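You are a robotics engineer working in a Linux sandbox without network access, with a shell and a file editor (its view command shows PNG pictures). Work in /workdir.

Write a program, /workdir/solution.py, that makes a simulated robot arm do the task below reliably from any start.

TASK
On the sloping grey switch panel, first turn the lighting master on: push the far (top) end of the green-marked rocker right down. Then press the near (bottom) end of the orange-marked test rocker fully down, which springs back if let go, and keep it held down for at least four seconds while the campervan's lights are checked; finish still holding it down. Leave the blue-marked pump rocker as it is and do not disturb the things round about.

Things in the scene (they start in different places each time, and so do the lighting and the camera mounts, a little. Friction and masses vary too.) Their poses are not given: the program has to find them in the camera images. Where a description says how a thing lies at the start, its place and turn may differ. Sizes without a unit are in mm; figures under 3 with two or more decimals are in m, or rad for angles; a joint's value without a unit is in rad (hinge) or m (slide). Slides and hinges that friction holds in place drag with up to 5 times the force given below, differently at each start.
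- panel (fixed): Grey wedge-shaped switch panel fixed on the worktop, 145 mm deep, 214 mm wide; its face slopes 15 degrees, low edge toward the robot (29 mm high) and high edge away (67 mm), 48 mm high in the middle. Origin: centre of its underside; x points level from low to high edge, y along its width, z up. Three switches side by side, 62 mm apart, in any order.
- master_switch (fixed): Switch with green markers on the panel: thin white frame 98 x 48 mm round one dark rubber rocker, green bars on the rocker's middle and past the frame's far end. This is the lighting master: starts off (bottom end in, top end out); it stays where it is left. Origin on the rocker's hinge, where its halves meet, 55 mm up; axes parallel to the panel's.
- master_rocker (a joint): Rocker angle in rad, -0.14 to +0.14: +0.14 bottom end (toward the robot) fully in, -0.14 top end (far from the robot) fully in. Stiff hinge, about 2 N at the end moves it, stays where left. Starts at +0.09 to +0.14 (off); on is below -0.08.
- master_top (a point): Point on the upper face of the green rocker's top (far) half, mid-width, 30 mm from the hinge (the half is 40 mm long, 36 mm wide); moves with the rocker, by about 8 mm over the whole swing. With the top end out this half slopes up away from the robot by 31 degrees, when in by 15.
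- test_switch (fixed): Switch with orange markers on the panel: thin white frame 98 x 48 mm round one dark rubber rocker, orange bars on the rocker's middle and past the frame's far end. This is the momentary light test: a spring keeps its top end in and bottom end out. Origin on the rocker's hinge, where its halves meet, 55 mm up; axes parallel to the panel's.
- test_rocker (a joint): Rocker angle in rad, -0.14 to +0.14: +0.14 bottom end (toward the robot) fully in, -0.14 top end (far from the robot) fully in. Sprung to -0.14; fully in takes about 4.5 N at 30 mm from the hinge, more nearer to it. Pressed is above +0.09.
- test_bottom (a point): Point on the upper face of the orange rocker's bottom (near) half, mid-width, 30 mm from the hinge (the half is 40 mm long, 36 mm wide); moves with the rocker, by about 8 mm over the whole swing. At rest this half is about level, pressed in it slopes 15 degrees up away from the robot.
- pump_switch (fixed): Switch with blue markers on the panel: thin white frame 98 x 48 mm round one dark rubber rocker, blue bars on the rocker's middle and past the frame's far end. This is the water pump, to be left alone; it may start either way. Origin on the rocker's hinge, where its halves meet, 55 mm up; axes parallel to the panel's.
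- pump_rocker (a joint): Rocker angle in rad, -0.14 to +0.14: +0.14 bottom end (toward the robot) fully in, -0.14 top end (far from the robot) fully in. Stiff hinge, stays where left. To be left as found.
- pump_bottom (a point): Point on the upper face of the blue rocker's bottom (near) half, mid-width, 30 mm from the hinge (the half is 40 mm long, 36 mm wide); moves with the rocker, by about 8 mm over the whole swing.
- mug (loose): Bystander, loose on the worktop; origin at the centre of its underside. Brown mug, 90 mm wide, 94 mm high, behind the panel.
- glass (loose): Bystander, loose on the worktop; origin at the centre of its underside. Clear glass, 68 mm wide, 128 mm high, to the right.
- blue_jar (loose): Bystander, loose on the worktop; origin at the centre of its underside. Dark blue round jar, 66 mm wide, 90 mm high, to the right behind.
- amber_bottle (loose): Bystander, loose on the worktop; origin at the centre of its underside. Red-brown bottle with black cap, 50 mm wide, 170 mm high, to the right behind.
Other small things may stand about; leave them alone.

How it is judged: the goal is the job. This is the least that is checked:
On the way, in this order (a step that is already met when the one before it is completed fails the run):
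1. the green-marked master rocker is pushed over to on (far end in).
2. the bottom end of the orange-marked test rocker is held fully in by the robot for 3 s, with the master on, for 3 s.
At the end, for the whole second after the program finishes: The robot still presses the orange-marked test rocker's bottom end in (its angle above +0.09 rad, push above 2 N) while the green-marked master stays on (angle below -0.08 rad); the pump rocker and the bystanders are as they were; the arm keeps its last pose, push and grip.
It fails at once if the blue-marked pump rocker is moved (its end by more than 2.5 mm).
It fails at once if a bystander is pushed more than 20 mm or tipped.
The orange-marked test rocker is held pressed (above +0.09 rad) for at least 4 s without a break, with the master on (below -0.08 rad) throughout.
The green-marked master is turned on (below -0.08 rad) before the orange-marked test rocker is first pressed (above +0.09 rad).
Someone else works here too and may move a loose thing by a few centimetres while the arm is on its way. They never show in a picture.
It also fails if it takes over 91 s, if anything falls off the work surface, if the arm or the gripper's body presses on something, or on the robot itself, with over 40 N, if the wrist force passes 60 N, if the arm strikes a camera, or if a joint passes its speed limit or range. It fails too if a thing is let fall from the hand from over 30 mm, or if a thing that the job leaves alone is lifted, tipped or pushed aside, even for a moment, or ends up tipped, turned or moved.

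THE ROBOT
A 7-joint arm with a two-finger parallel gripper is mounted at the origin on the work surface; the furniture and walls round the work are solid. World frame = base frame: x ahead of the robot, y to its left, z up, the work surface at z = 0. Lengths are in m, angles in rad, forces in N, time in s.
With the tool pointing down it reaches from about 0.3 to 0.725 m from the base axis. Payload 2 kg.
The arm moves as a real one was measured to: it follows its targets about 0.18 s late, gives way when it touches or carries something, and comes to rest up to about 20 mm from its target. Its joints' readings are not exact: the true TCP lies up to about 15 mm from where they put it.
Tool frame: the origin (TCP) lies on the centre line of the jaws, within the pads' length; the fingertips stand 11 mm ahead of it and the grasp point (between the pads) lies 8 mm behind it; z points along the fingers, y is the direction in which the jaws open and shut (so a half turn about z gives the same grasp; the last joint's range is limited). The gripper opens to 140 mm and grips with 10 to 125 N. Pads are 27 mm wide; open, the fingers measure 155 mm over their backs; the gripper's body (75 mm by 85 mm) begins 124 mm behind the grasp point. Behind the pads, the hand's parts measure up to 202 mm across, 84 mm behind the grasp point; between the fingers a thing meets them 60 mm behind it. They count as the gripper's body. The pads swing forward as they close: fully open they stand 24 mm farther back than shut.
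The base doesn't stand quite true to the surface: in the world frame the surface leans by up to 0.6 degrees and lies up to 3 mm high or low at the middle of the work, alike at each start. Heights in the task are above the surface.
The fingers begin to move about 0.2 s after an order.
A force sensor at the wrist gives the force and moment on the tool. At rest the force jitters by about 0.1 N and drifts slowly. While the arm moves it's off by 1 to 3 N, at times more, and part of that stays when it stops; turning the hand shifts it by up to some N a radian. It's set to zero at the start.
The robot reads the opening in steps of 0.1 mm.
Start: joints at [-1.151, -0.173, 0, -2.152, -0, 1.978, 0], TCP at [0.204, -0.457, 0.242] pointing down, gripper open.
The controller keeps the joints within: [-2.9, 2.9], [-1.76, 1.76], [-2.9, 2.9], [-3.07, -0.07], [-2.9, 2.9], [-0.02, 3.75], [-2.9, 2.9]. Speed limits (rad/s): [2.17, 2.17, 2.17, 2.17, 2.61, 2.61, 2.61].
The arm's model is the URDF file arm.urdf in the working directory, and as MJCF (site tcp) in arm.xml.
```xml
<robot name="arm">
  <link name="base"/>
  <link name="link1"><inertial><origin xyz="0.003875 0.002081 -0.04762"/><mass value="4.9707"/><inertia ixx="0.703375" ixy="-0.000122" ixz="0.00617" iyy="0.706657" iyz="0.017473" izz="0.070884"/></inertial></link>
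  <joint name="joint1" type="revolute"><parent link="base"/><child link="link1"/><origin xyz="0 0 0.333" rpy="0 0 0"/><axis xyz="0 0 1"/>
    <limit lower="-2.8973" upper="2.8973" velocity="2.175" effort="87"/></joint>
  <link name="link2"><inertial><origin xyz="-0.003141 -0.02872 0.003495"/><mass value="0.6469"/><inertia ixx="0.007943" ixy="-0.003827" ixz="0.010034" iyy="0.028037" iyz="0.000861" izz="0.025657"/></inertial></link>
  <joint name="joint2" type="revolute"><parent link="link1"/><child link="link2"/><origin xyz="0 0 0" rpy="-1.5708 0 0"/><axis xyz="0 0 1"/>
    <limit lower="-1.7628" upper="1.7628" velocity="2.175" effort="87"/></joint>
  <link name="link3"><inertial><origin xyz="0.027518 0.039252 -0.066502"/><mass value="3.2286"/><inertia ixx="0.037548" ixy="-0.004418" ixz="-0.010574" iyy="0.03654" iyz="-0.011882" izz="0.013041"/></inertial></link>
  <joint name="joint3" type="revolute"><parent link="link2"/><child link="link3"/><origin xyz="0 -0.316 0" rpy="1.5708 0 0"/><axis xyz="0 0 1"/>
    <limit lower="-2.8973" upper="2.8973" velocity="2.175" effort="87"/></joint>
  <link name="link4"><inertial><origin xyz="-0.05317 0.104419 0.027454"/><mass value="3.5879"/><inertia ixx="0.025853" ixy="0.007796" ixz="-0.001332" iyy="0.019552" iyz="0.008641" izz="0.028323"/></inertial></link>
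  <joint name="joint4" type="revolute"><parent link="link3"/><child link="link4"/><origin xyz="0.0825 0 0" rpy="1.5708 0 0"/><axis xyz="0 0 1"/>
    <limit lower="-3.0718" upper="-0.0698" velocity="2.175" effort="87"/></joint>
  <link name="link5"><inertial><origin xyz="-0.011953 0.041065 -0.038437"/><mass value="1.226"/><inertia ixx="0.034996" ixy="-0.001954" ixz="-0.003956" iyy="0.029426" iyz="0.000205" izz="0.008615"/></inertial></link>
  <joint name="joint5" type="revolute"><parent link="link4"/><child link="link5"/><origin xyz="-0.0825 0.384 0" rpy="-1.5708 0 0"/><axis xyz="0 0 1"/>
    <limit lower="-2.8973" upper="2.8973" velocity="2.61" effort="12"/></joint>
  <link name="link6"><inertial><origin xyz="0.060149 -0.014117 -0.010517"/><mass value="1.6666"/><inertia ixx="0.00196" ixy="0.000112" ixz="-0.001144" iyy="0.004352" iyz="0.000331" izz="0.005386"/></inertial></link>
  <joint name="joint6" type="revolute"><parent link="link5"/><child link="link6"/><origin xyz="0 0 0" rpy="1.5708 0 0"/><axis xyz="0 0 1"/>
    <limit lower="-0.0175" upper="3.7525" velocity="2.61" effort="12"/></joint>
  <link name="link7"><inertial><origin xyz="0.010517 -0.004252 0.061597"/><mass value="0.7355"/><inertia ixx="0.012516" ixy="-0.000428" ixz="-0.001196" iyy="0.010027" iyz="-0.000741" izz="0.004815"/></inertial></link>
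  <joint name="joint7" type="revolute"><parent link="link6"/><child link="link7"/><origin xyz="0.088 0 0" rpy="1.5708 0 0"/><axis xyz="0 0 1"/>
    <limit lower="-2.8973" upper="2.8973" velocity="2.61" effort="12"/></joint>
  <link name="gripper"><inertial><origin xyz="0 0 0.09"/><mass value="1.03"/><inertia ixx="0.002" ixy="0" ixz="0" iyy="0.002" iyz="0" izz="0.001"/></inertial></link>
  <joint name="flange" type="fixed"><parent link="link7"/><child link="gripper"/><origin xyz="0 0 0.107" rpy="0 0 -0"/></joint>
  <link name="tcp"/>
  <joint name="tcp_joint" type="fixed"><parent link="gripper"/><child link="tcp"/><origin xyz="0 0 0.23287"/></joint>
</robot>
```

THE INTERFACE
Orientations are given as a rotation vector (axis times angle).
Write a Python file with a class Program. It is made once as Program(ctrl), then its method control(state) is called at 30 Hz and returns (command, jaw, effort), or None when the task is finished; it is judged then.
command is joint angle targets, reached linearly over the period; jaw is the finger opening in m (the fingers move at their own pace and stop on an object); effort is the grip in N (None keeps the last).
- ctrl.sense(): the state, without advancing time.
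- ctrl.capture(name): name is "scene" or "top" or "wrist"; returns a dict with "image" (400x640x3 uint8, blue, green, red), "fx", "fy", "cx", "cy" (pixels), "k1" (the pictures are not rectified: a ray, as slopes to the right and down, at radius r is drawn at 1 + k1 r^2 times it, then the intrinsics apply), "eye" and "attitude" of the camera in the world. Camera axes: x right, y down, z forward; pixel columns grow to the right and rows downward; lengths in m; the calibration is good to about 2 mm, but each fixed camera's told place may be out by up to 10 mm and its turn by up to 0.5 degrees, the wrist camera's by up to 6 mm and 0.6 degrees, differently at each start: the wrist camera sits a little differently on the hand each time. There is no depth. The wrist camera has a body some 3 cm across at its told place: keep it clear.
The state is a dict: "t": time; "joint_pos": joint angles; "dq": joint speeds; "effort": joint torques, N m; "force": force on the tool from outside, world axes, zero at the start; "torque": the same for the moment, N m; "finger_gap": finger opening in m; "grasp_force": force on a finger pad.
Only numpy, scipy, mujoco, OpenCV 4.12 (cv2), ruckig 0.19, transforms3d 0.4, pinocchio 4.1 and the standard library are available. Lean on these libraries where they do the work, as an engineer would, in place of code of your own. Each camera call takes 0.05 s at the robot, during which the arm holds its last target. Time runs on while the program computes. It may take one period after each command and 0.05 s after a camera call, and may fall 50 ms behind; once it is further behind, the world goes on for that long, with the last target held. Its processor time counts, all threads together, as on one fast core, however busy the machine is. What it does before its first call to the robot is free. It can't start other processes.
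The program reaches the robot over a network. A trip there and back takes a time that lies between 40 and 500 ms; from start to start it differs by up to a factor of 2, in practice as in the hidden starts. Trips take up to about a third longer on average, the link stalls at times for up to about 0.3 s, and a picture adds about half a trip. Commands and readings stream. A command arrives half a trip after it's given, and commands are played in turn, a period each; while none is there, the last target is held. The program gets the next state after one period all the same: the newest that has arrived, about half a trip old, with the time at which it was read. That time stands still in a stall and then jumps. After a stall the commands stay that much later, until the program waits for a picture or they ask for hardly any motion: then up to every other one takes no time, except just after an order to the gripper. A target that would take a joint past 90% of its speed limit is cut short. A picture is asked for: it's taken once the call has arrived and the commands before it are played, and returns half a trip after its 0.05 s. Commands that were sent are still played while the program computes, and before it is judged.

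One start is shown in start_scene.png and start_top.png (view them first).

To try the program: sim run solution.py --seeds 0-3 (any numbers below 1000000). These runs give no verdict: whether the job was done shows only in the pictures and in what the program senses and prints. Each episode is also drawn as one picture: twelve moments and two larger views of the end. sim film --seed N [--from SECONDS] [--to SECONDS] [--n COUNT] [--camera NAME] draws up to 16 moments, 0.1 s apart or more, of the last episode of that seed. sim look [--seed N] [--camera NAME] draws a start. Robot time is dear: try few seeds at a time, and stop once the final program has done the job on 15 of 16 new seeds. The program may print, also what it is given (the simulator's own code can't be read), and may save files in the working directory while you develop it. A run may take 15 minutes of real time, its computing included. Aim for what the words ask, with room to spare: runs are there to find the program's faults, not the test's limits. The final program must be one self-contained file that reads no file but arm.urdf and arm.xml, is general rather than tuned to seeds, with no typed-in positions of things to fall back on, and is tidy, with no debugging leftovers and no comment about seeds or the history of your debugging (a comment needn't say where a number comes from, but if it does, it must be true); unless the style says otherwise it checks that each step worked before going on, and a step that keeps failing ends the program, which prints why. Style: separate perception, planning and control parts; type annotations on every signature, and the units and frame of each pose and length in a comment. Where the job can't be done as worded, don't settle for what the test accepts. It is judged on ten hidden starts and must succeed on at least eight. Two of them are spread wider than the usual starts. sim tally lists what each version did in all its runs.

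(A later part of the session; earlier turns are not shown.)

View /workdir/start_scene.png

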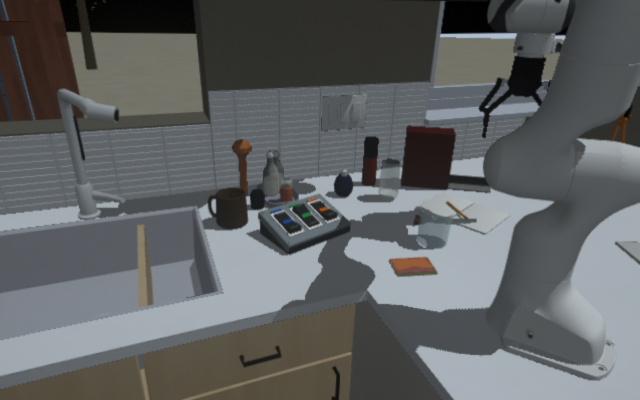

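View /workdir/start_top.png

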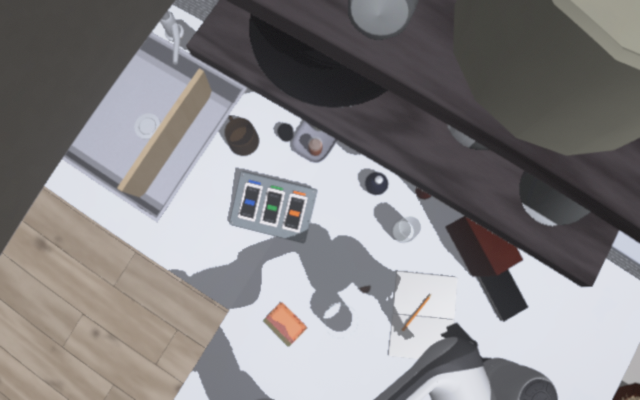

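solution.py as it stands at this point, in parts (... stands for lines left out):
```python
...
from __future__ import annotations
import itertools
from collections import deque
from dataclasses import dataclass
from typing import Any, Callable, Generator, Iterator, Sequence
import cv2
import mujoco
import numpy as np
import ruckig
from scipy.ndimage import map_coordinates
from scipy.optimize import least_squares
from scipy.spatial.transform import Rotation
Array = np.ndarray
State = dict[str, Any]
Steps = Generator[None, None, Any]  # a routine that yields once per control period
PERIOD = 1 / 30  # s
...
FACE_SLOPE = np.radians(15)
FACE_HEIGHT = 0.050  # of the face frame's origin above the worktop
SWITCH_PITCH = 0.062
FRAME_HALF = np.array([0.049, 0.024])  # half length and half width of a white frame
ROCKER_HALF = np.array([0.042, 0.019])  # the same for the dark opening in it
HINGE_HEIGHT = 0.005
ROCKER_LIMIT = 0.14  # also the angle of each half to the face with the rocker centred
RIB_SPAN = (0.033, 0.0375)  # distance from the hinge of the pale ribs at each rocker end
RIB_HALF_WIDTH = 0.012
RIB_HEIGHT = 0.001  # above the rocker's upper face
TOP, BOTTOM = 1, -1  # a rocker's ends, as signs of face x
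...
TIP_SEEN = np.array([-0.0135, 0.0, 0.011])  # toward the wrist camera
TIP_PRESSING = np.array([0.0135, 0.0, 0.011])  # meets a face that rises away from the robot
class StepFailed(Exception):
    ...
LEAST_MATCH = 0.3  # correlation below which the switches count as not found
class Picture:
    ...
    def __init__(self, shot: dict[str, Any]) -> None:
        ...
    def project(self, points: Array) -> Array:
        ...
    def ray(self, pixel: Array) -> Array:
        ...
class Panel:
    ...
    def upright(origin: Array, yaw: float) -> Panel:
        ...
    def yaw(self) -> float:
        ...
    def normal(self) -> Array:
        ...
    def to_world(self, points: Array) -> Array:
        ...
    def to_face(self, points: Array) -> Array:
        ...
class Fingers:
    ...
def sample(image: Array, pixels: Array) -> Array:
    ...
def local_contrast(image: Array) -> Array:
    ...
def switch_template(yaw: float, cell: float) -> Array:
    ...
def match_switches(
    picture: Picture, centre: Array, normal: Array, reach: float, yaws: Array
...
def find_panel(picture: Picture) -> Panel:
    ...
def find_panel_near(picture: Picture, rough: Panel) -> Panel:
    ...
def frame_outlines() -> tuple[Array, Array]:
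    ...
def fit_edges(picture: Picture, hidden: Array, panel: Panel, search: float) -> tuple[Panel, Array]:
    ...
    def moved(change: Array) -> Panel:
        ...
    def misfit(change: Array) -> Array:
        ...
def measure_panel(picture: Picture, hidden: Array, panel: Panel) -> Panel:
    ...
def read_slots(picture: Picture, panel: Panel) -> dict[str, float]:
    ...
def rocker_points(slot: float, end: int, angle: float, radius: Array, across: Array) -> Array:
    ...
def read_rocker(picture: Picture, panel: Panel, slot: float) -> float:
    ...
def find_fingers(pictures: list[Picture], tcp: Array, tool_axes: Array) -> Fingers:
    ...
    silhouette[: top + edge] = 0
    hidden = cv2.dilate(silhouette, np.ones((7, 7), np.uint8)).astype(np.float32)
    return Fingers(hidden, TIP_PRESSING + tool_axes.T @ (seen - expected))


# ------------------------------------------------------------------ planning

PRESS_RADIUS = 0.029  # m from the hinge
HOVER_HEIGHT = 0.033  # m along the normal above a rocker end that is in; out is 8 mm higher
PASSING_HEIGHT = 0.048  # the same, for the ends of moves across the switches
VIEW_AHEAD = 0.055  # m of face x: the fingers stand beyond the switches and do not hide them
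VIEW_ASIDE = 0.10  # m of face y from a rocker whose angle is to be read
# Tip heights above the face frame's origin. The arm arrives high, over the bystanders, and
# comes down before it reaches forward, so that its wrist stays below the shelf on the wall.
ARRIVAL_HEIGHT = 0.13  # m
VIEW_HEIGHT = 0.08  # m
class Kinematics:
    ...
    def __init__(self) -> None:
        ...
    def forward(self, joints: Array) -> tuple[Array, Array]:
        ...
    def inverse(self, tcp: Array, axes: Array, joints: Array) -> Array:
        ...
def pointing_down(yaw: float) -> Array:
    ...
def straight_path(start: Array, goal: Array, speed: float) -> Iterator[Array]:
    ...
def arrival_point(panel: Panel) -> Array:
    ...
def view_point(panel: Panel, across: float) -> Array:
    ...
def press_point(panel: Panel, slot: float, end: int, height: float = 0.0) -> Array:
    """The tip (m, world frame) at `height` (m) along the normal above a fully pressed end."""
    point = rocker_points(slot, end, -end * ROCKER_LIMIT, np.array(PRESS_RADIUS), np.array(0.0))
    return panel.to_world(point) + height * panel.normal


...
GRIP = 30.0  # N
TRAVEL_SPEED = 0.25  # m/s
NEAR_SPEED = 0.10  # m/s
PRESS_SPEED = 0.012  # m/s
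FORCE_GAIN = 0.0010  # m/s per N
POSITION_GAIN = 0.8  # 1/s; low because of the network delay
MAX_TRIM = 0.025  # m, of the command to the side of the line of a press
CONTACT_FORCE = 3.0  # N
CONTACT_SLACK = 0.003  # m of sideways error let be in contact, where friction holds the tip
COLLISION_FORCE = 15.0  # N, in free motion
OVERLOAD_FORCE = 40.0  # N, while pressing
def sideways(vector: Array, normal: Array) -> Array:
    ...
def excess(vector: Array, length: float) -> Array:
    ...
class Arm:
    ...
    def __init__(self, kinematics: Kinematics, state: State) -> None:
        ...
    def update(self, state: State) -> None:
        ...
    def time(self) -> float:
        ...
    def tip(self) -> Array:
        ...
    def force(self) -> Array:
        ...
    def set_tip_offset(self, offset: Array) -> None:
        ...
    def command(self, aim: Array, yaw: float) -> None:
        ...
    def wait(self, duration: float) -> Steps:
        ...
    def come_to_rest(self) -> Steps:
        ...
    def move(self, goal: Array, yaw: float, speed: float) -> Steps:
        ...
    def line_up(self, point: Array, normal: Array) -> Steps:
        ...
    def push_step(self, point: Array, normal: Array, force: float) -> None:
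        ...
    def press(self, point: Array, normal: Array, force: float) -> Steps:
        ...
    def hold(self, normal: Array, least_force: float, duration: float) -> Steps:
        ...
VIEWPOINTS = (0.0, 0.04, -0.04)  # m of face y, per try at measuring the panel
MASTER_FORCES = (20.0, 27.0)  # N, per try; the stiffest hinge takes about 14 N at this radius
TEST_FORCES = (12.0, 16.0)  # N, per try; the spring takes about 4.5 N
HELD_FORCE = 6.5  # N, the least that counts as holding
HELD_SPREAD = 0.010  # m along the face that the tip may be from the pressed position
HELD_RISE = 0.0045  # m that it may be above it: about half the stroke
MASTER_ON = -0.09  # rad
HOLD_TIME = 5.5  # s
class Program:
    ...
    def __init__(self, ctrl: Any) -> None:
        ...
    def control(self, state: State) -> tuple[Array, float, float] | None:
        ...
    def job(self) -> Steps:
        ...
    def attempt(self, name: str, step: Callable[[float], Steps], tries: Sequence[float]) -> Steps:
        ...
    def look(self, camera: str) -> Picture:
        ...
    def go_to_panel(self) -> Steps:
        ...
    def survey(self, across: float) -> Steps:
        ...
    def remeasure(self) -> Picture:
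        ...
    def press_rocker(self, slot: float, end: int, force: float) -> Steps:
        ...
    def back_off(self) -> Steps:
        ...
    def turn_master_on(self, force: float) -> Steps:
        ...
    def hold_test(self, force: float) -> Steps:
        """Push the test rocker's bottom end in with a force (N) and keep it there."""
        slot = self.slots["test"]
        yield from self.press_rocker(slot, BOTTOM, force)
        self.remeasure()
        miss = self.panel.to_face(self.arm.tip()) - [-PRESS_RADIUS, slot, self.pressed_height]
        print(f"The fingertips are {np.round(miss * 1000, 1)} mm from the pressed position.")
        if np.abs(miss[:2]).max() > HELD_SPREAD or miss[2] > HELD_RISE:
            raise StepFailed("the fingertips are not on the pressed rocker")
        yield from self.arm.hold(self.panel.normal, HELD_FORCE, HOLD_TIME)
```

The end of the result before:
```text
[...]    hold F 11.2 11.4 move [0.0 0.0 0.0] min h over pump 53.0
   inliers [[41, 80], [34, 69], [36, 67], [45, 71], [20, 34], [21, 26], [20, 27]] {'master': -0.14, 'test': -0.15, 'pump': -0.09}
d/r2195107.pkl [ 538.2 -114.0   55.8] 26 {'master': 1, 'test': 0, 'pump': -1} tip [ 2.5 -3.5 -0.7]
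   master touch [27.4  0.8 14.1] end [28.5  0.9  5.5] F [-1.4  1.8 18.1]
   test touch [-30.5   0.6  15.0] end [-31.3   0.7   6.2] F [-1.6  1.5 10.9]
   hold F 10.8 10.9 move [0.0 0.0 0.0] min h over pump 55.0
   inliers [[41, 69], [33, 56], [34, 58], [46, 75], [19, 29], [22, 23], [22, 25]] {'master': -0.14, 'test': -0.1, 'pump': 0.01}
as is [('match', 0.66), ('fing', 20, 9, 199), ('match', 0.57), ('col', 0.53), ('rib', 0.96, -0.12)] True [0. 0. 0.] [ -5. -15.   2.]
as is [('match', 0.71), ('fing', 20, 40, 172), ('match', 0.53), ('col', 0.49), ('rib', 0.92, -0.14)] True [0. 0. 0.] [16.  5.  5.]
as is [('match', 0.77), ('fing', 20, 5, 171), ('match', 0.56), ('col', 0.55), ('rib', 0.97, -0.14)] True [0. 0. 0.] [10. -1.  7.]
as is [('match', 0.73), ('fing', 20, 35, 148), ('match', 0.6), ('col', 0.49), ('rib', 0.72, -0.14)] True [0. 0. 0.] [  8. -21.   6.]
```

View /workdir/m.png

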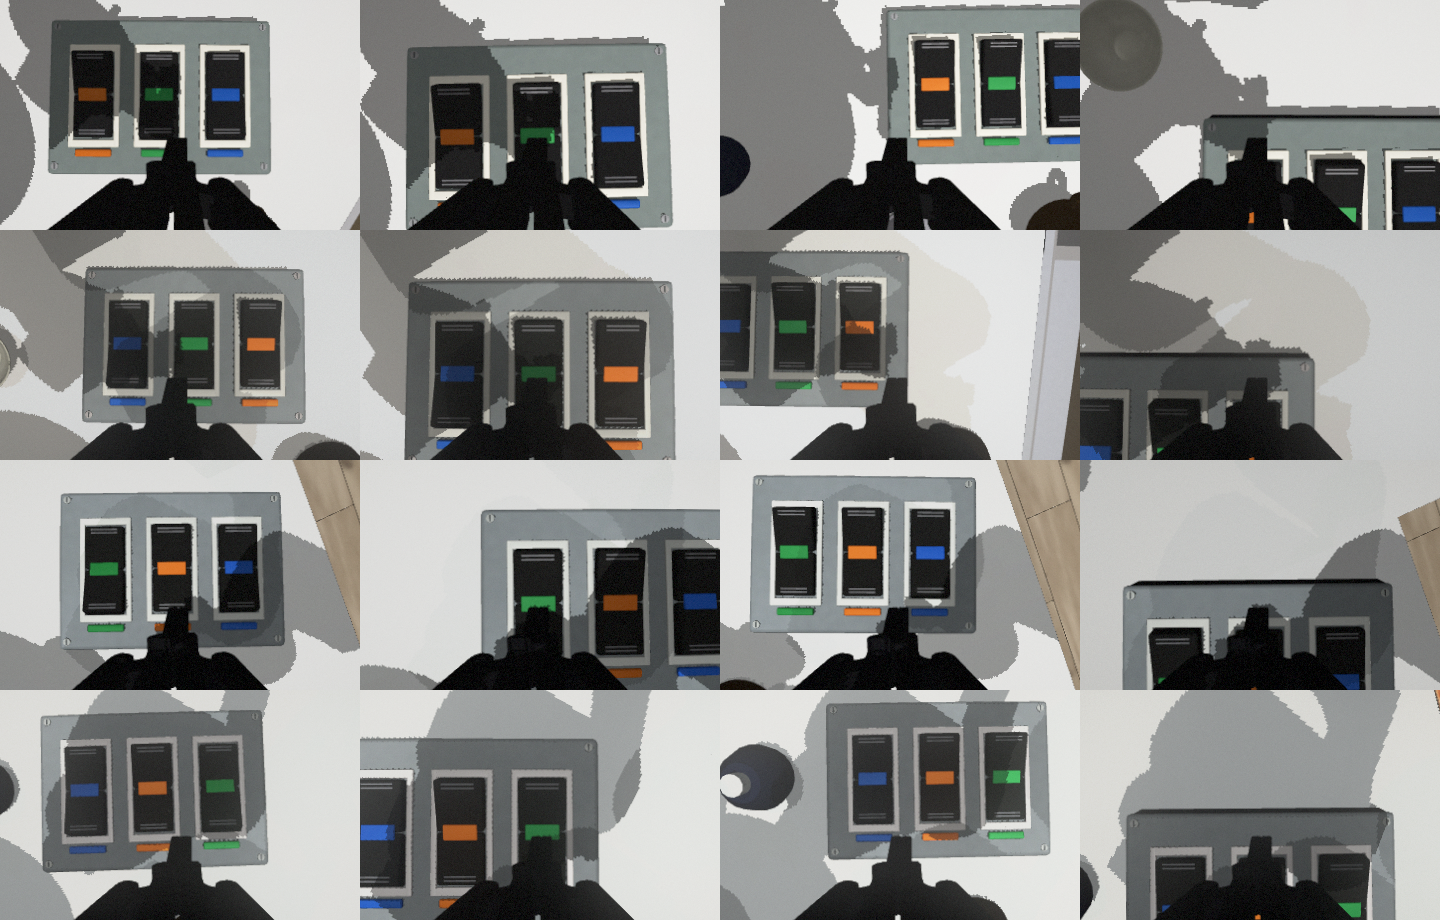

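```bash
cd /workdir; python3 - <<'E'
s=open('solution.py').read()
def rep(a,b):
    global s
    assert s.count(a)==1,a
    s=s.replace(a,b)
rep('PRESS_RADIUS = 0.029  # m from the hinge','PRESS_RADIUS = {TOP: 0.031, BOTTOM: 0.027}  # m from the hinge; the tip sags toward the robot')
rep('''    point = rocker_points(slot, end, -end * ROCKER_LIMIT, np.array(PRESS_RADIUS), np.array(0.0))
''','''    radius = np.array(PRESS_RADIUS[end])
    point = rocker_points(slot, end, -end * ROCKER_LIMIT, radius, np.array(0.0))
''')
rep('''        miss = self.panel.to_face(self.arm.tip()) - [-PRESS_RADIUS, slot, self.pressed_height]
''','''        pressed = np.array([-PRESS_RADIUS[BOTTOM], slot, self.pressed_height])
        miss = self.panel.to_face(self.arm.tip()) - pressed
''')
open('solution.py','w').write(s)
E
sed -n '290,$p' solution.py; awk 'length>100' solution.py
```

```bash
cd /workdir; sim run solution.py --seeds 2000-2007
```

```text
    From there the ribs at a raised end are seen shifted sideways.
    """
    line = np.linspace(-0.016, 0.016, 65)
    radius, across = np.meshgrid(np.linspace(*RIB_SPAN, 9), line, indexing="ij")
    ribs = np.tanh((RIB_HALF_WIDTH - np.abs(line)) / 0.001)
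    angles = np.arange(-0.22, 0.221, 0.01)
    scores = np.zeros(len(angles))
    for (index, angle), end in itertools.product(enumerate(angles), (TOP, BOTTOM)):
        patch = rocker_points(slot, end, angle, radius, across) + [0.0, 0.0, RIB_HEIGHT]
        profile = sample(picture.grey, picture.project(panel.to_world(patch))).mean(axis=0)
        scores[index] += np.corrcoef(np.log(profile + 5), ribs)[0, 1] / 2
    if not scores.max() > 0.45:
        raise StepFailed("the rocker's ribs cannot be made out")
    return float(angles[scores.argmax()])


def find_fingers(pictures: list[Picture], tcp: Array, tool_axes: Array) -> Fingers:
    """Find the shut fingers: they stay dark in all wrist pictures while the background moves.

    `tcp` (m) and `tool_axes` are the tool's pose in the world frame at the first picture.
    Measuring the tip in the picture cancels the error in the camera's told mount.
    """
    first = pictures[0]
    brightest = np.max([cv2.medianBlur(picture.grey, 3) for picture in pictures], axis=0)
    expected = tcp + tool_axes @ TIP_SEEN
    column, row = first.project(expected).round().astype(int)
    left, top = column - 35, row - 25
    window = brightest[top : row + 35, left : column + 35]
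    dark, light = np.percentile(window, [5, 85])
    threshold = dark + 0.35 * (light - dark)
    _, labels = cv2.connectedComponents((window < threshold).astype(np.uint8))
    rows, columns = np.nonzero(labels == np.bincount(labels[-1], minlength=2)[1:].argmax() + 1)
    edge = rows.min(initial=len(window))
    columns = columns[(rows > edge) & (rows <= edge + 3)]
    if edge == 0 or not 15 <= len(columns) / 3 <= 27:
        raise StepFailed("the fingertips cannot be made out")
    pixel = np.array([left + columns.mean(), top + edge - 0.5])
    seen = first.eye + first.ray(pixel) * np.linalg.norm(expected - first.eye)
    silhouette = (brightest < threshold).astype(np.uint8)
    silhouette[: top + edge] = 0
    hidden = cv2.dilate(silhouette, np.ones((7, 7), np.uint8)).astype(np.float32)
    return Fingers(hidden, TIP_PRESSING + tool_axes.T @ (seen - expected))


# ------------------------------------------------------------------ planning

PRESS_RADIUS = {TOP: 0.031, BOTTOM: 0.027}  # m from the hinge; the tip sags toward the robot
HOVER_HEIGHT = 0.033  # m along the normal above a rocker end that is in; out is 8 mm higher
PASSING_HEIGHT = 0.048  # the same, for the ends of moves across the switches
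VIEW_AHEAD = 0.055  # m of face x: the fingers stand beyond the switches and do not hide them
VIEW_ASIDE = 0.10  # m of face y from a rocker whose angle is to be read
# Tip heights above the face frame's origin. The arm arrives high, over the bystanders, and
# comes down before it reaches forward, so that its wrist stays below the shelf on the wall.
ARRIVAL_HEIGHT = 0.13  # m
VIEW_HEIGHT = 0.08  # m


class Kinematics:
    """Forward and inverse kinematics of a point fixed in the tool."""

    def __init__(self) -> None:
        self.model = mujoco.MjModel.from_xml_path("arm.xml")
        self.data = mujoco.MjData(self.model)

    def forward(self, joints: Array) -> tuple[Array, Array]:
        """The TCP (m) and the tool's axes, world frame."""
        self.data.qpos[:] = joints
        mujoco.mj_kinematics(self.model, self.data)
        tcp = self.data.site("tcp")
        return tcp.xpos.copy(), tcp.xmat.reshape(3, 3).copy()

    def inverse(self, tcp: Array, axes: Array, joints: Array) -> Array:
        """Joints near the given ones for a TCP (m) and tool axes in the world frame."""
        joints, jacobian = joints.copy(), np.zeros((6, 7))
        free = [0, 1, 3, 4, 5, 6]  # the third joint stays put and keeps the elbow up
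        low, high = self.model.jnt_range.T
        for _ in range(15):
            at, turned = self.forward(joints)
            error = np.append(tcp - at, Rotation.from_matrix(axes @ turned.T).as_rotvec())
            in_range = np.all((joints > low + 0.05) & (joints < high - 0.05))
            if in_range and np.abs(error).max() < 1e-5:
                return joints
            mujoco.mj_comPos(self.model, self.data)
            mujoco.mj_jacSite(self.model, self.data, jacobian[:3], jacobian[3:], 0)
            joints[free] += np.linalg.solve(jacobian[:, free], error)
        raise StepFailed(f"the point {tcp.round(3)} is out of reach")


def pointing_down(yaw: float) -> Array:
    """Axes (world frame) of a tool that points down with its x axis at a heading (rad)."""
    return Rotation.from_euler("ZX", [yaw, np.pi]).as_matrix()


def straight_path(start: Array, goal: Array, speed: float) -> Iterator[Array]:
    """Poses (x, y, z in m and yaw in rad, world frame), one a period; top speed in m/s."""
    request, path = ruckig.InputParameter(4), ruckig.Trajectory(4)
    request.current_position, request.target_position = start.tolist(), goal.tolist()
    request.max_velocity = [speed] * 3 + [0.8]
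    request.max_acceleration = [0.4] * 3 + [1.5]
    request.max_jerk = [2.0] * 3 + [8.0]
    request.synchronization = ruckig.Synchronization.Phase
    ruckig.Ruckig(4).calculate(request, path)
    for time in np.arange(PERIOD, path.duration, PERIOD):
        yield np.array(path.at_time(time)[0])
    yield goal


def arrival_point(panel: Panel) -> Array:
    """Tip position (m, world frame) high above the switches' near ends."""
    point = panel.to_world(np.array([-FRAME_HALF[0], 0.0, 0.0]))
    return np.append(point[:2], panel.origin[2] + ARRIVAL_HEIGHT)


def view_point(panel: Panel, across: float) -> Array:
    """Tip position (m, world frame) for a look at the panel from face y `across` (m)."""
    point = panel.to_world(np.array([VIEW_AHEAD, across, 0.0]))
    return np.append(point[:2], panel.origin[2] + VIEW_HEIGHT)


def press_point(panel: Panel, slot: float, end: int, height: float = 0.0) -> Array:
    """The tip (m, world frame) at `height` (m) along the normal above a fully pressed end."""
    radius = np.array(PRESS_RADIUS[end])
    point = rocker_points(slot, end, -end * ROCKER_LIMIT, radius, np.array(0.0))
    return panel.to_world(point) + height * panel.normal


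# ------------------------------------------------------------------- control

GRIP = 30.0  # N
TRAVEL_SPEED = 0.25  # m/s
NEAR_SPEED = 0.10  # m/s
PRESS_SPEED = 0.012  # m/s
FORCE_GAIN = 0.0010  # m/s per N
POSITION_GAIN = 0.8  # 1/s; low because of the network delay
MAX_TRIM = 0.025  # m, of the command to the side of the line of a press
CONTACT_FORCE = 3.0  # N
CONTACT_SLACK = 0.003  # m of sideways error let be in contact, where friction holds the tip
COLLISION_FORCE = 15.0  # N, in free motion
OVERLOAD_FORCE = 40.0  # N, while pressing


def sideways(vector: Array, normal: Array) -> Array:
    """The part of a vector at right angles to a unit normal."""
    return vector - normal * (vector @ normal)


def excess(vector: Array, length: float) -> Array:
    """The part of a vector that reaches beyond a length."""
    return vector * (1 - length / max(np.linalg.norm(vector), length))


class Arm:
    """Moves and presses with the fingertips' pressing edge, the tool pointing down."""

    def __init__(self, kinematics: Kinematics, state: State) -> None:
        self.kinematics = kinematics
        self.state = state
        self.forces: deque[Array] = deque([np.array(state["force"])], maxlen=5)
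        self.force_zero = np.zeros(3)  # N, world frame
        self.joints = np.array(state["joint_pos"])  # the targets being sent
        self.tip_offset = TIP_PRESSING  # m, tool frame
        axes = kinematics.forward(self.joints)[1]
        self.yaw = float(np.arctan2(axes[1, 0], axes[0, 0]))  # rad, world frame
        self.aim = self.tip()  # the commanded tip: m, world frame

    def update(self, state: State) -> None:
        """Take in the newest readings."""
        self.state = state
        self.forces.append(np.array(state["force"]))

    @property
    def time(self) -> float:
        """Time of the newest readings (s)."""
        return self.state["t"]

    def tip(self) -> Array:
        """The measured tip (m, world frame)."""
        tcp, axes = self.kinematics.forward(self.state["joint_pos"])
        return tcp + axes @ self.tip_offset

    def force(self) -> Array:
        """Smoothed force on the tool (N, world frame)."""
        return np.mean(self.forces, axis=0) - self.force_zero

    def set_tip_offset(self, offset: Array) -> None:
        """Use another tip (m, tool frame) without moving the arm."""
        self.aim = self.aim + pointing_down(self.yaw) @ (offset - self.tip_offset)
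        self.tip_offset = offset

    def command(self, aim: Array, yaw: float) -> None:
        """Set the joint targets for a tip position (m) and yaw (rad), world frame."""
        axes = pointing_down(yaw)
        self.joints = self.kinematics.inverse(aim - axes @ self.tip_offset, axes, self.joints)
        self.aim, self.yaw = aim, yaw

    def wait(self, duration: float) -> Steps:
        """Keep the targets for a time (s)."""
        for _ in range(round(duration / PERIOD)):
            yield

    def come_to_rest(self) -> Steps:
        """Wait for the commands under way to be played and for the tip to stand still."""
        yield from self.wait(0.4)
        start = self.time
        since, anchor = start, self.tip()
        while self.time - since < 0.3 and self.time - start < 2.5:
            yield
            if np.linalg.norm(self.tip() - anchor) > 0.0005:
                since, anchor = self.time, self.tip()

    def move(self, goal: Array, yaw: float, speed: float) -> Steps:
        """Go straight to a tip position (m) and yaw (rad) in the world frame, and stop."""
        limit = COLLISION_FORCE + np.linalg.norm(self.force())
        for pose in straight_path(np.append(self.aim, self.yaw), np.append(goal, yaw), speed):
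            if np.linalg.norm(self.force()) > limit:
                raise StepFailed("the hand ran into something")
            self.command(pose[:3], pose[3])
            yield
        yield from self.come_to_rest()

    def line_up(self, point: Array, normal: Array) -> Steps:
        """Move to `point` (m, world frame), trimming out friction and sag across `normal`."""
        for _ in range(3):
            yield from self.move(self.aim + point - self.tip(), self.yaw, NEAR_SPEED)
            miss = np.linalg.norm(sideways(point - self.tip(), normal))
            if miss < 0.003:
                return
        if miss > 0.008:
            raise StepFailed("the fingertips do not settle over the rocker")

    def push_step(self, point: Array, normal: Array, force: float) -> None:
        """One period of pushing with a force (N) along -normal, through `point` (m, world)."""
        error, felt = point - self.tip(), self.force() @ normal
        if error @ normal > 0.015:
            raise StepFailed("the fingertips went past the rocker without meeting it")
        if np.linalg.norm(self.force()) > OVERLOAD_FORCE:
            raise StepFailed("the force on the fingertips is too high")
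        drift = sideways(error, normal)
        if felt > CONTACT_FORCE:
            drift = excess(drift, CONTACT_SLACK)
        inward = np.clip(FORCE_GAIN * (force - felt), -PRESS_SPEED, PRESS_SPEED)
        aim = self.aim + (POSITION_GAIN * drift - inward * normal) * PERIOD
        self.command(aim - excess(sideways(aim - point, normal), MAX_TRIM), self.yaw)

    def press(self, point: Array, normal: Array, force: float) -> Steps:
        """From rest above `point` (m, world frame), push until a force (N) is nearly reached."""
        self.force_zero = np.mean(self.forces, axis=0)
        deadline = self.time + 15.0
        while self.force() @ normal < 0.85 * force:
            if self.time > deadline:
                raise StepFailed("the pressing force was not reached")
            self.push_step(point, normal, force)
            yield
        yield from self.come_to_rest()

    def hold(self, normal: Array, least_force: float, duration: float) -> Steps:
        """Keep the targets for a time (s), checking the push (N) against a world-frame normal."""
        end = self.time + duration
        while self.time < end:
            if self.force() @ normal < least_force:
                raise StepFailed("the push on the rocker was lost")
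            yield


# ------------------------------------------------------------------ the task

VIEWPOINTS = (0.0, 0.04, -0.04)  # m of face y, per try at measuring the panel
MASTER_FORCES = (20.0, 27.0)  # N, per try; the stiffest hinge takes about 14 N at this radius
TEST_FORCES = (12.0, 16.0)  # N, per try; the spring takes about 4.5 N
HELD_FORCE = 6.5  # N, the least that counts as holding
HELD_SPREAD = 0.010  # m along the face that the tip may be from the pressed position
HELD_RISE = 0.0045  # m that it may be above it: about half the stroke
MASTER_ON = -0.09  # rad
HOLD_TIME = 5.5  # s


class Program:
    """Runs the steps of the job in turn, checking each."""

    def __init__(self, ctrl: Any) -> None:
        cv2.setNumThreads(1)
        kinematics = Kinematics()
        self.ctrl = ctrl
        self.arm = Arm(kinematics, ctrl.sense())
        self.panel: Panel
        self.start_picture: Picture  # from the wrist, with the jaws shut
        self.start_pose: tuple[Array, Array]  # TCP (m) and tool axes for it, world frame
        self.fingers: Fingers
        self.slots: dict[str, float]  # face y (m) of each switch
        self.pressed_height: float  # face z (m) that the tip reads on a rocker end that is in
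        self.steps = self.job()

    def control(self, state: State) -> tuple[Array, float, float] | None:
        """Advance by one period; the jaws stay shut throughout."""
        self.arm.update(state)
        try:
            next(self.steps)
        except StopIteration:
            return None
        except StepFailed as failure:
            print(f"Gave up: {failure}.")
            return None
        return self.arm.joints, 0.0, GRIP

    def job(self) -> Steps:
        """The whole task."""
        yield from self.go_to_panel()
        yield from self.attempt("measuring the panel", self.survey, VIEWPOINTS)
        yield from self.attempt("turning the master on", self.turn_master_on, MASTER_FORCES)
        yield from self.attempt("holding the test rocker", self.hold_test, TEST_FORCES)
        print("The master is on and the test rocker is being held down.")

    def attempt(self, name: str, step: Callable[[float], Steps], tries: Sequence[float]) -> Steps:
        """Run a step with each of its settings in turn until it works."""
        for setting in tries:
            try:
                yield from step(setting)
                return
            except StepFailed as failure:
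                print(f"A try at {name} failed: {failure}.")
            yield from self.back_off()
        raise StepFailed(f"{name} keeps failing")

    def look(self, camera: str) -> Picture:
        """Take a picture."""
        return Picture(self.ctrl.capture(camera))

    def go_to_panel(self) -> Steps:
        """Find the panel from above while the jaws shut, then travel to it."""
        arm = self.arm
        yield  # sends the order to shut
        self.panel = find_panel(self.look("top"))
        deadline = arm.time + 6.0
        while arm.state["finger_gap"] > 0.001:
            if arm.time > deadline:
                raise StepFailed("the jaws did not shut")
            yield
        yield from arm.wait(0.2)
        self.start_pose = arm.kinematics.forward(arm.state["joint_pos"])
        self.start_picture = self.look("wrist")
        yield from arm.move(arrival_point(self.panel), self.panel.yaw, TRAVEL_SPEED)

    def survey(self, across: float) -> Steps:
        """Measure the fingertips, the panel and its switches' order from face y `across` (m)."""
        yield from self.arm.move(view_point(self.panel, across), self.panel.yaw, NEAR_SPEED)
        picture = self.look("wrist")
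        self.fingers = find_fingers([self.start_picture, picture], *self.start_pose)
        self.arm.set_tip_offset(self.fingers.tip)
        panel = measure_panel(picture, self.fingers.hidden, find_panel_near(picture, self.panel))
        self.slots = read_slots(picture, panel)
        self.panel = panel

    def remeasure(self) -> Picture:
        """Update the panel's pose from the present viewpoint; a poor picture leaves it as it is."""
        picture = self.look("wrist")
        try:
            self.panel = measure_panel(picture, self.fingers.hidden, self.panel)
        except StepFailed as failure:
            print(f"Keeping the panel's last measured pose: {failure}.")
        return picture

    def press_rocker(self, slot: float, end: int, force: float) -> Steps:
        """Push one end of the rocker at face y `slot` (m) with a force (N), and stay there."""
        above = press_point(self.panel, slot, end, PASSING_HEIGHT)
        yield from self.arm.move(above, self.panel.yaw, NEAR_SPEED)
        self.remeasure()
        normal = self.panel.normal
        yield from self.arm.line_up(press_point(self.panel, slot, end, HOVER_HEIGHT), normal)
        yield from self.arm.press(press_point(self.panel, slot, end), normal, force)

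    def back_off(self) -> Steps:
        """Rise along the face's normal to the height for moving across the switches."""
        tip = self.panel.to_face(self.arm.tip())
        tip[2] = max(tip[2], HINGE_HEIGHT + PASSING_HEIGHT)
        yield from self.arm.move(self.panel.to_world(tip), self.arm.yaw, NEAR_SPEED / 2)

    def turn_master_on(self, force: float) -> Steps:
        """Push the master's top end in with a force (N), then look from the side at its angle."""
        arm, slot = self.arm, self.slots["master"]
        yield from self.press_rocker(slot, TOP, force)
        self.remeasure()
        self.pressed_height = self.panel.to_face(arm.tip())[2]
        yield from self.back_off()
        aside = slot + np.sign(self.slots["test"] - slot) * VIEW_ASIDE
        yield from arm.move(view_point(self.panel, aside), arm.yaw, NEAR_SPEED)
        picture = self.remeasure()
        angle = read_rocker(picture, self.panel, slot)
        print(f"The master rocker is seen at {angle:+.2f} rad.")
        if angle > MASTER_ON:
            raise StepFailed("the rocker did not go over")

    def hold_test(self, force: float) -> Steps:
        """Push the test rocker's bottom end in with a force (N) and keep it there."""
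        slot = self.slots["test"]
        yield from self.press_rocker(slot, BOTTOM, force)
        self.remeasure()
        pressed = np.array([-PRESS_RADIUS[BOTTOM], slot, self.pressed_height])
        miss = self.panel.to_face(self.arm.tip()) - pressed
        print(f"The fingertips are {np.round(miss * 1000, 1)} mm from the pressed position.")
        if np.abs(miss[:2]).max() > HELD_SPREAD or miss[2] > HELD_RISE:
            raise StepFailed("the fingertips are not on the pressed rocker")
        yield from self.arm.hold(self.panel.normal, HELD_FORCE, HOLD_TIME)
```

```text
seed 2000: ran (42.57 s, 0.33 s of it while the program computed)
  peaks (forces smoothed over 0.04 s; joint_speed as a share of its limit): {'wrist_N': 19.31, 'joint_speed': 0.33}
  printed:
    The master rocker is seen at -0.15 rad.
    The fingertips are [-3.2 -0.6  0. ] mm from the pressed position.
    The master is on and the test rocker is being held down.
seed 2001: ran (41.33 s, 0.92 s of it while the program computed)
  peaks (forces smoothed over 0.04 s; joint_speed as a share of its limit): {'wrist_N': 18.63, 'joint_speed': 0.3}
  printed:
    The master rocker is seen at -0.14 rad.
    The fingertips are [-3.7 -2.4 -0. ] mm from the pressed position.
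    The master is on and the test rocker is being held down.
seed 2002: ran (41.9 s, 1.21 s of it while the program computed)
  peaks (forces smoothed over 0.04 s; joint_speed as a share of its limit): {'wrist_N': 18.29, 'joint_speed': 0.33}
  printed:
    The master rocker is seen at -0.16 rad.
    The fingertips are [-2.9 -0.9 -0.5] mm from the pressed position.
    The master is on and the test rocker is being held down.
seed 2003: ran (39.95 s, 1.07 s of it while the program computed)
  peaks (forces smoothed over 0.04 s; joint_speed as a share of its limit): {'wrist_N': 17.96, 'joint_speed': 0.32}
  printed:
    The master rocker is seen at -0.14 rad.
    The fingertips are [-3.5 -0.8 -0.4] mm from the pressed position.
    The master is on and the test rocker is being held down.
seed 2004: ran (40.88 s, 0.28 s of it while the program computed)
  peaks (forces smoothed over 0.04 s; joint_speed as a share of its limit): {'wrist_N': 18.84, 'joint_speed': 0.33}
  printed:
    The master rocker is seen at -0.14 rad.
    The fingertips are [-3.  -2.8 -0.3] mm from the pressed position.
    The master is on and the test rocker is being held down.
seed 2005: ran (41.18 s, 0.23 s of it while the program computed)
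  peaks (forces smoothed over 0.04 s; joint_speed as a share of its limit): {'wrist_N': 18.57, 'joint_speed': 0.32}
  printed:
    The master rocker is seen at -0.15 rad.
    The fingertips are [-1.7 -1.2  0.1] mm from the pressed position.
    The master is on and the test rocker is being held down.
seed 2006: ran (42.16 s, 0.17 s of it while the program computed)
  peaks (forces smoothed over 0.04 s; joint_speed as a share of its limit): {'wrist_N': 19.17, 'joint_speed': 0.32}
  printed:
    The master rocker is seen at -0.12 rad.
    The fingertips are [-2.4 -0.4  1. ] mm from the pressed position.
    The master is on and the test rocker is being held down.
seed 2007: ran (43.08 s, 0.26 s of it while the program computed)
  peaks (forces smoothed over 0.04 s; joint_speed as a share of its limit): {'wrist_N': 19.1, 'joint_speed': 0.32}
  printed:
    The master rocker is seen at -0.14 rad.
    The fingertips are [-1.8  1.6  0.2] mm from the pressed position.
    The master is on and the test rocker is being held down.
seed 2000 drawn, picture: /workdir/pics/film_21_2000.png
seed 2001 drawn, picture: /workdir/pics/film_21_2001.png
seed 2002 drawn, picture: /workdir/pics/film_21_2002.png
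seed 2003 drawn, picture: /workdir/pics/film_21_2003.png
seed 2004 drawn, picture: /workdir/pics/film_21_2004.png
seed 2005 drawn, picture: /workdir/pics/film_21_2005.png
seed 2006 drawn, picture: /workdir/pics/film_21_2006.png
seed 2007 drawn, picture: /workdir/pics/film_21_2007.png
8 run
```

```bash
cd /workdir; sim run solution.py --seeds 2008-2015 | grep -v drawn; python3 - <<'E'
import cv2,glob,numpy as np
fs=[glob.glob(f'pics/film_*_{s}.png')[0] for s in range(2000,2016)]
I=[cv2.imread(f) for f in fs]
w=[cv2.resize(i[860:1125,0:600],None,fx=.7,fy=.7,interpolation=cv2.INTER_AREA) for i in I]
cv2.imwrite('m.png',np.vstack([np.hstack(w[i:i+4]) for i in range(0,16,4)]))
t=[np.hstack([i[50:190,70:270],i[500:640,970:1170],cv2.absdiff(i[50:190,70:270],i[500:640,970:1170])]) for i in I]
cv2.imwrite('m2.png',cv2.resize(np.vstack([np.hstack(t[i:i+2]) for i in range(0,16,2)]),None,fx=1.5,fy=1.5))
E
```

View /workdir/m.png

View /workdir/m2.png

```text
seed 2008: ran (41.12 s, 0.68 s of it while the program computed)
  peaks (forces smoothed over 0.04 s; joint_speed as a share of its limit): {'wrist_N': 18.02, 'joint_speed': 0.32}
  printed:
    The master rocker is seen at -0.12 rad.
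    The fingertips are [-2.9 -0.3 -0.5] mm from the pressed position.
    The master is on and the test rocker is being held down.
seed 2009: ran (41.86 s, 0.55 s of it while the program computed)
  peaks (forces smoothed over 0.04 s; joint_speed as a share of its limit): {'wrist_N': 18.13, 'joint_speed': 0.34}
  printed:
    The master rocker is seen at -0.15 rad.
    The fingertips are [-2.3  0.6 -0. ] mm from the pressed position.
    The master is on and the test rocker is being held down.
seed 2010: ran (41.75 s, 0.46 s of it while the program computed)
  peaks (forces smoothed over 0.04 s; joint_speed as a share of its limit): {'wrist_N': 18.18, 'joint_speed': 0.32}
  printed:
    The master rocker is seen at -0.16 rad.
    The fingertips are [-2.3 -0.1 -0. ] mm from the pressed position.
    The master is on and the test rocker is being held down.
seed 2011: ran (39.97 s, 0.48 s of it while the program computed)
  peaks (forces smoothed over 0.04 s; joint_speed as a share of its limit): {'wrist_N': 18.53, 'joint_speed': 0.31}
  printed:
    The master rocker is seen at -0.14 rad.
    The fingertips are [-2.8 -0.  -1.1] mm from the pressed position.
    The master is on and the test rocker is being held down.
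seed 2012: ran (42.01 s, 0.11 s of it while the program computed)
  peaks (forces smoothed over 0.04 s; joint_speed as a share of its limit): {'wrist_N': 18.04, 'joint_speed': 0.27}
  printed:
    The master rocker is seen at -0.15 rad.
    The fingertips are [-3.3 -1.8 -0.6] mm from the pressed position.
    The master is on and the test rocker is being held down.
seed 2013: ran (41.72 s, 0.12 s of it while the program computed)
  peaks (forces smoothed over 0.04 s; joint_speed as a share of its limit): {'wrist_N': 18.1, 'joint_speed': 0.24}
  printed:
    The master rocker is seen at -0.14 rad.
    The fingertips are [-3.1 -1.3 -0.7] mm from the pressed position.
    The master is on and the test rocker is being held down.
seed 2014: ran (40.13 s, 0.34 s of it while the program computed)
  peaks (forces smoothed over 0.04 s; joint_speed as a share of its limit): {'wrist_N': 17.77, 'joint_speed': 0.32}
  printed:
    The master rocker is seen at -0.14 rad.
    The fingertips are [-4.1 -0.9  0.1] mm from the pressed position.
    The master is on and the test rocker is being held down.
seed 2015: ran (43.15 s, 0.58 s of it while the program computed)
  peaks (forces smoothed over 0.04 s; joint_speed as a share of its limit): {'wrist_N': 17.92, 'joint_speed': 0.25}
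  printed:
    The master rocker is seen at -0.12 rad.
    The fingertips are [-2.  -0.9  0.3] mm from the pressed position.
    The master is on and the test rocker is being held down.
8 run
```

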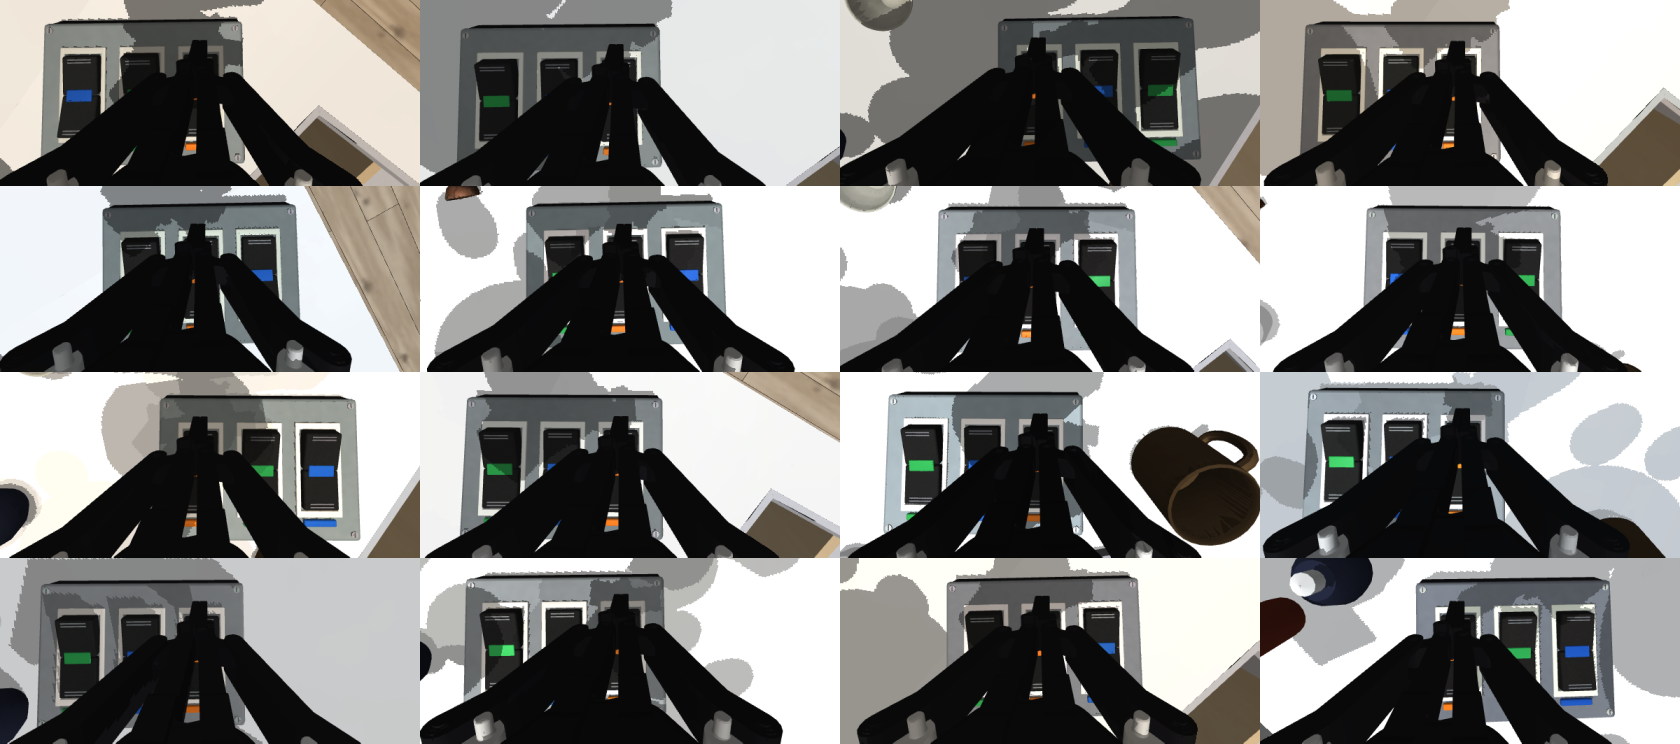

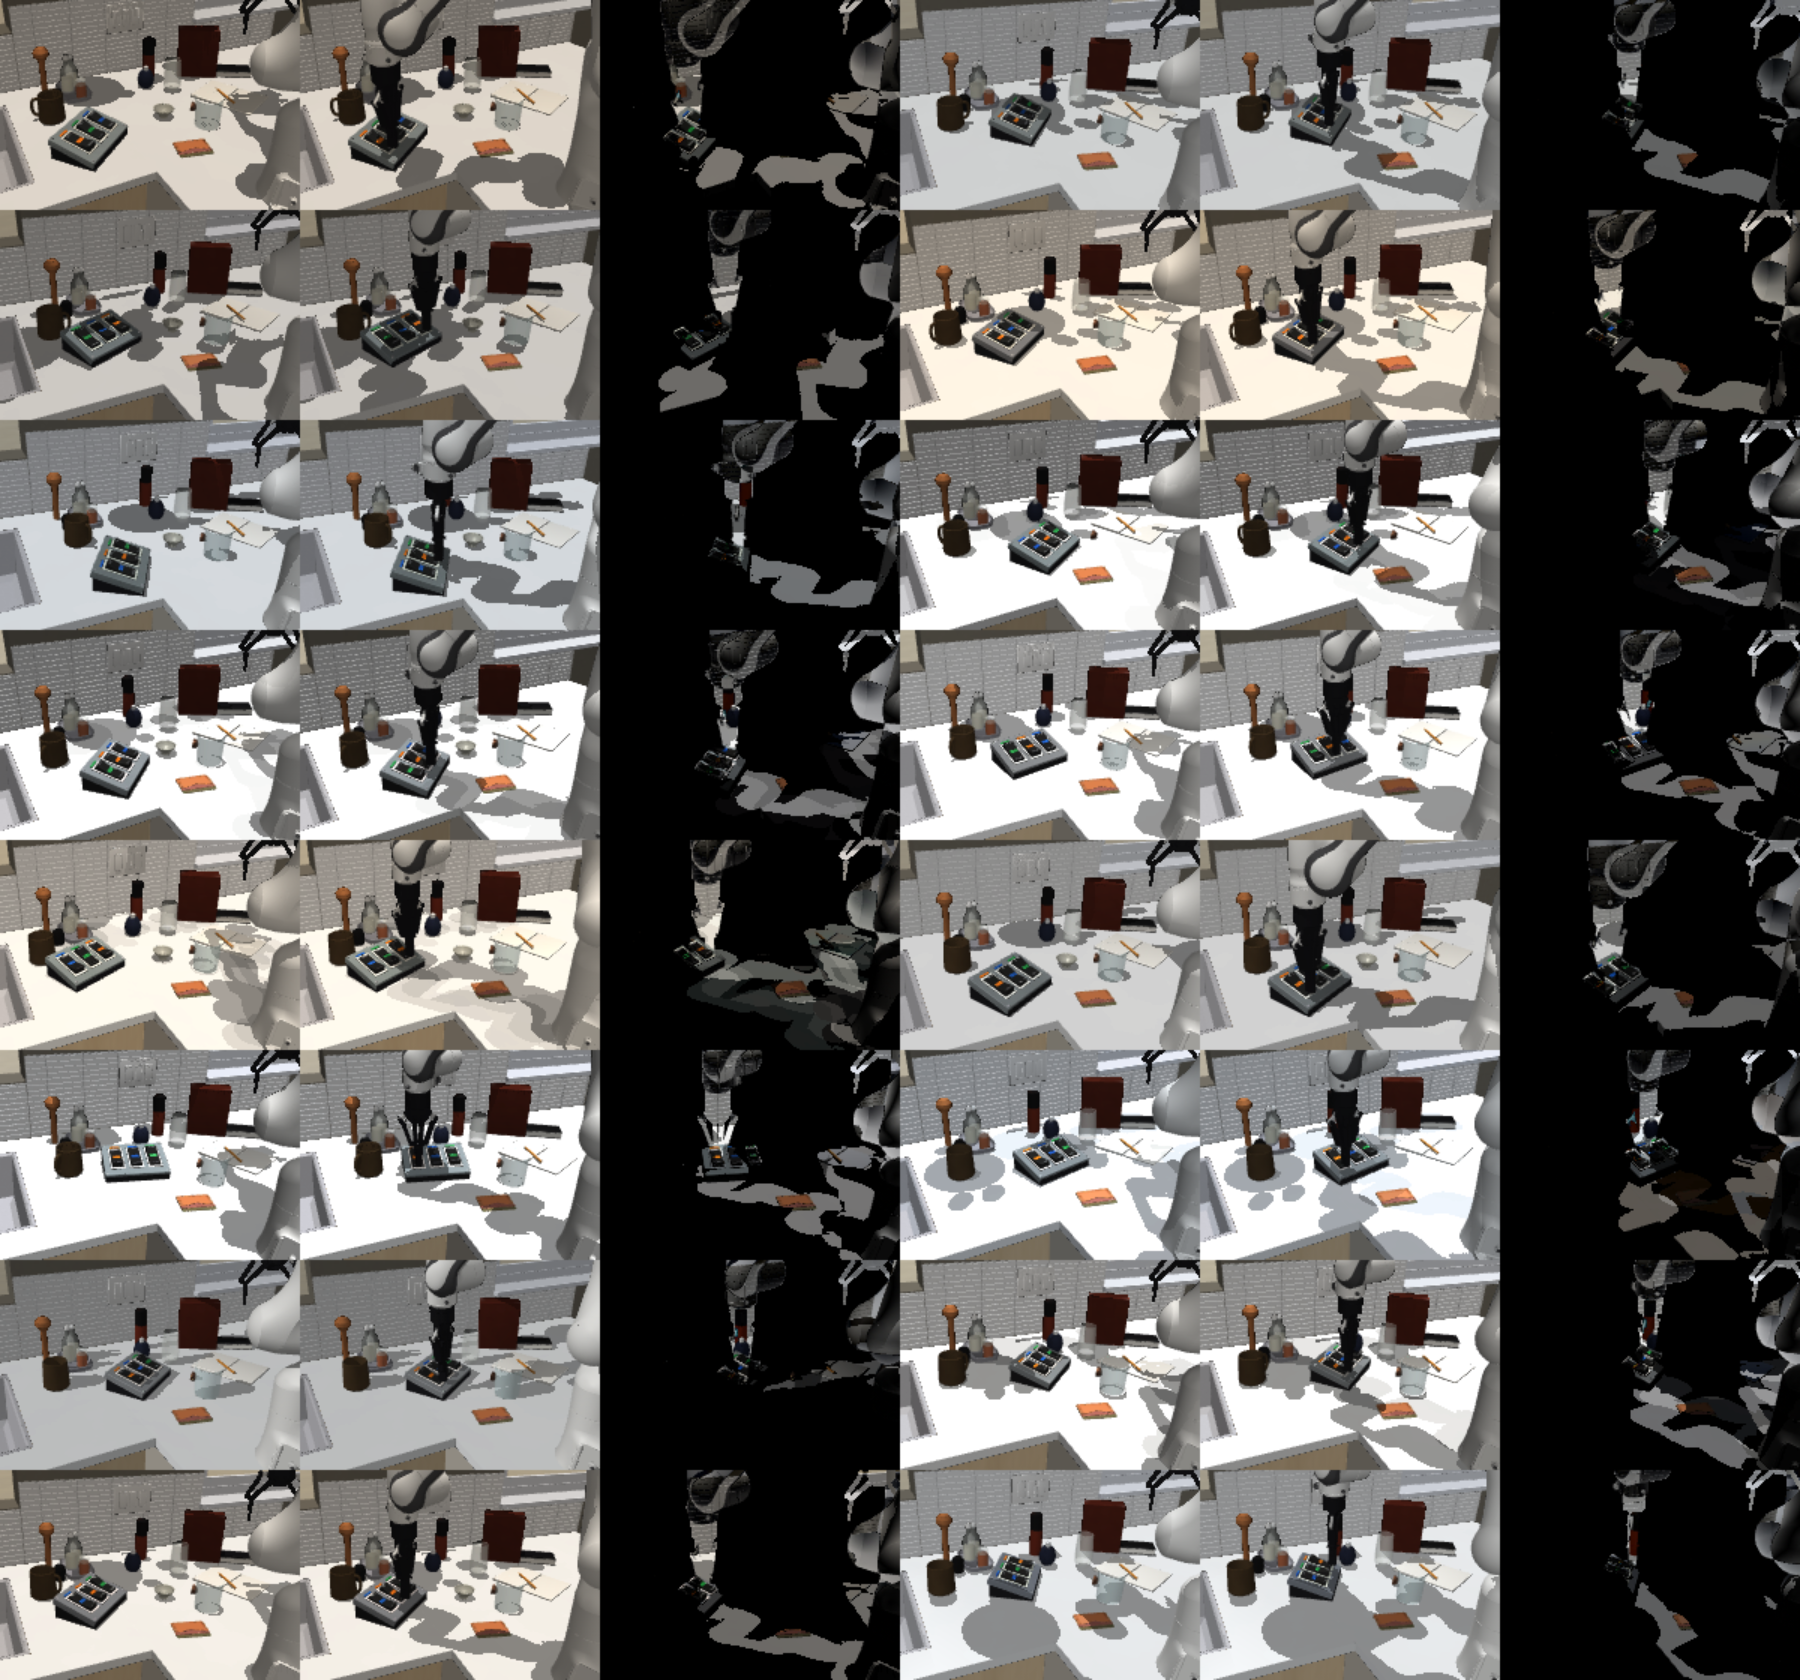

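```bash
cd /workdir; rm -rf a.py b.py base.py probe.py dev.py hooks.txt show.py summ.py marg.py m.png m2.png d __pycache__; sim tally; ls
```

```text
version 1, probe.py: 1 runs, on seeds 1; peak wrist force 0 N, highest fall 0 mm, largest shift of a thing to be left alone 0 mm
version 2, probe.py: 1 runs, on seeds 6; peak wrist force 1 N, highest fall 0 mm, largest shift of a thing to be left alone 0 mm
version 3, dev.py: 1 runs, on seeds 1; peak wrist force 17 N, highest fall 0 mm, largest shift of a thing to be left alone 0 mm
version 4, dev.py: 5 runs, on seeds 2-6; peak wrist force 18 N, highest fall 0 mm, largest shift of a thing to be left alone 0 mm
version 5, probe.py: 1 runs, on seeds 4; peak wrist force 1 N, highest fall 0 mm, largest shift of a thing to be left alone 0 mm
version 6, dev.py: 4 runs, on seeds 100-103; peak wrist force 19 N, highest fall 0 mm, largest shift of a thing to be left alone 0 mm
version 7, solution.py as it stands: 16 runs, on seeds 2000-2015; peak wrist force 19 N, highest fall 0 mm, largest shift of a thing to be left alone 0 mm
arm.urdf
arm.xml
pics
solution.py
start_scene.png
start_top.png
```

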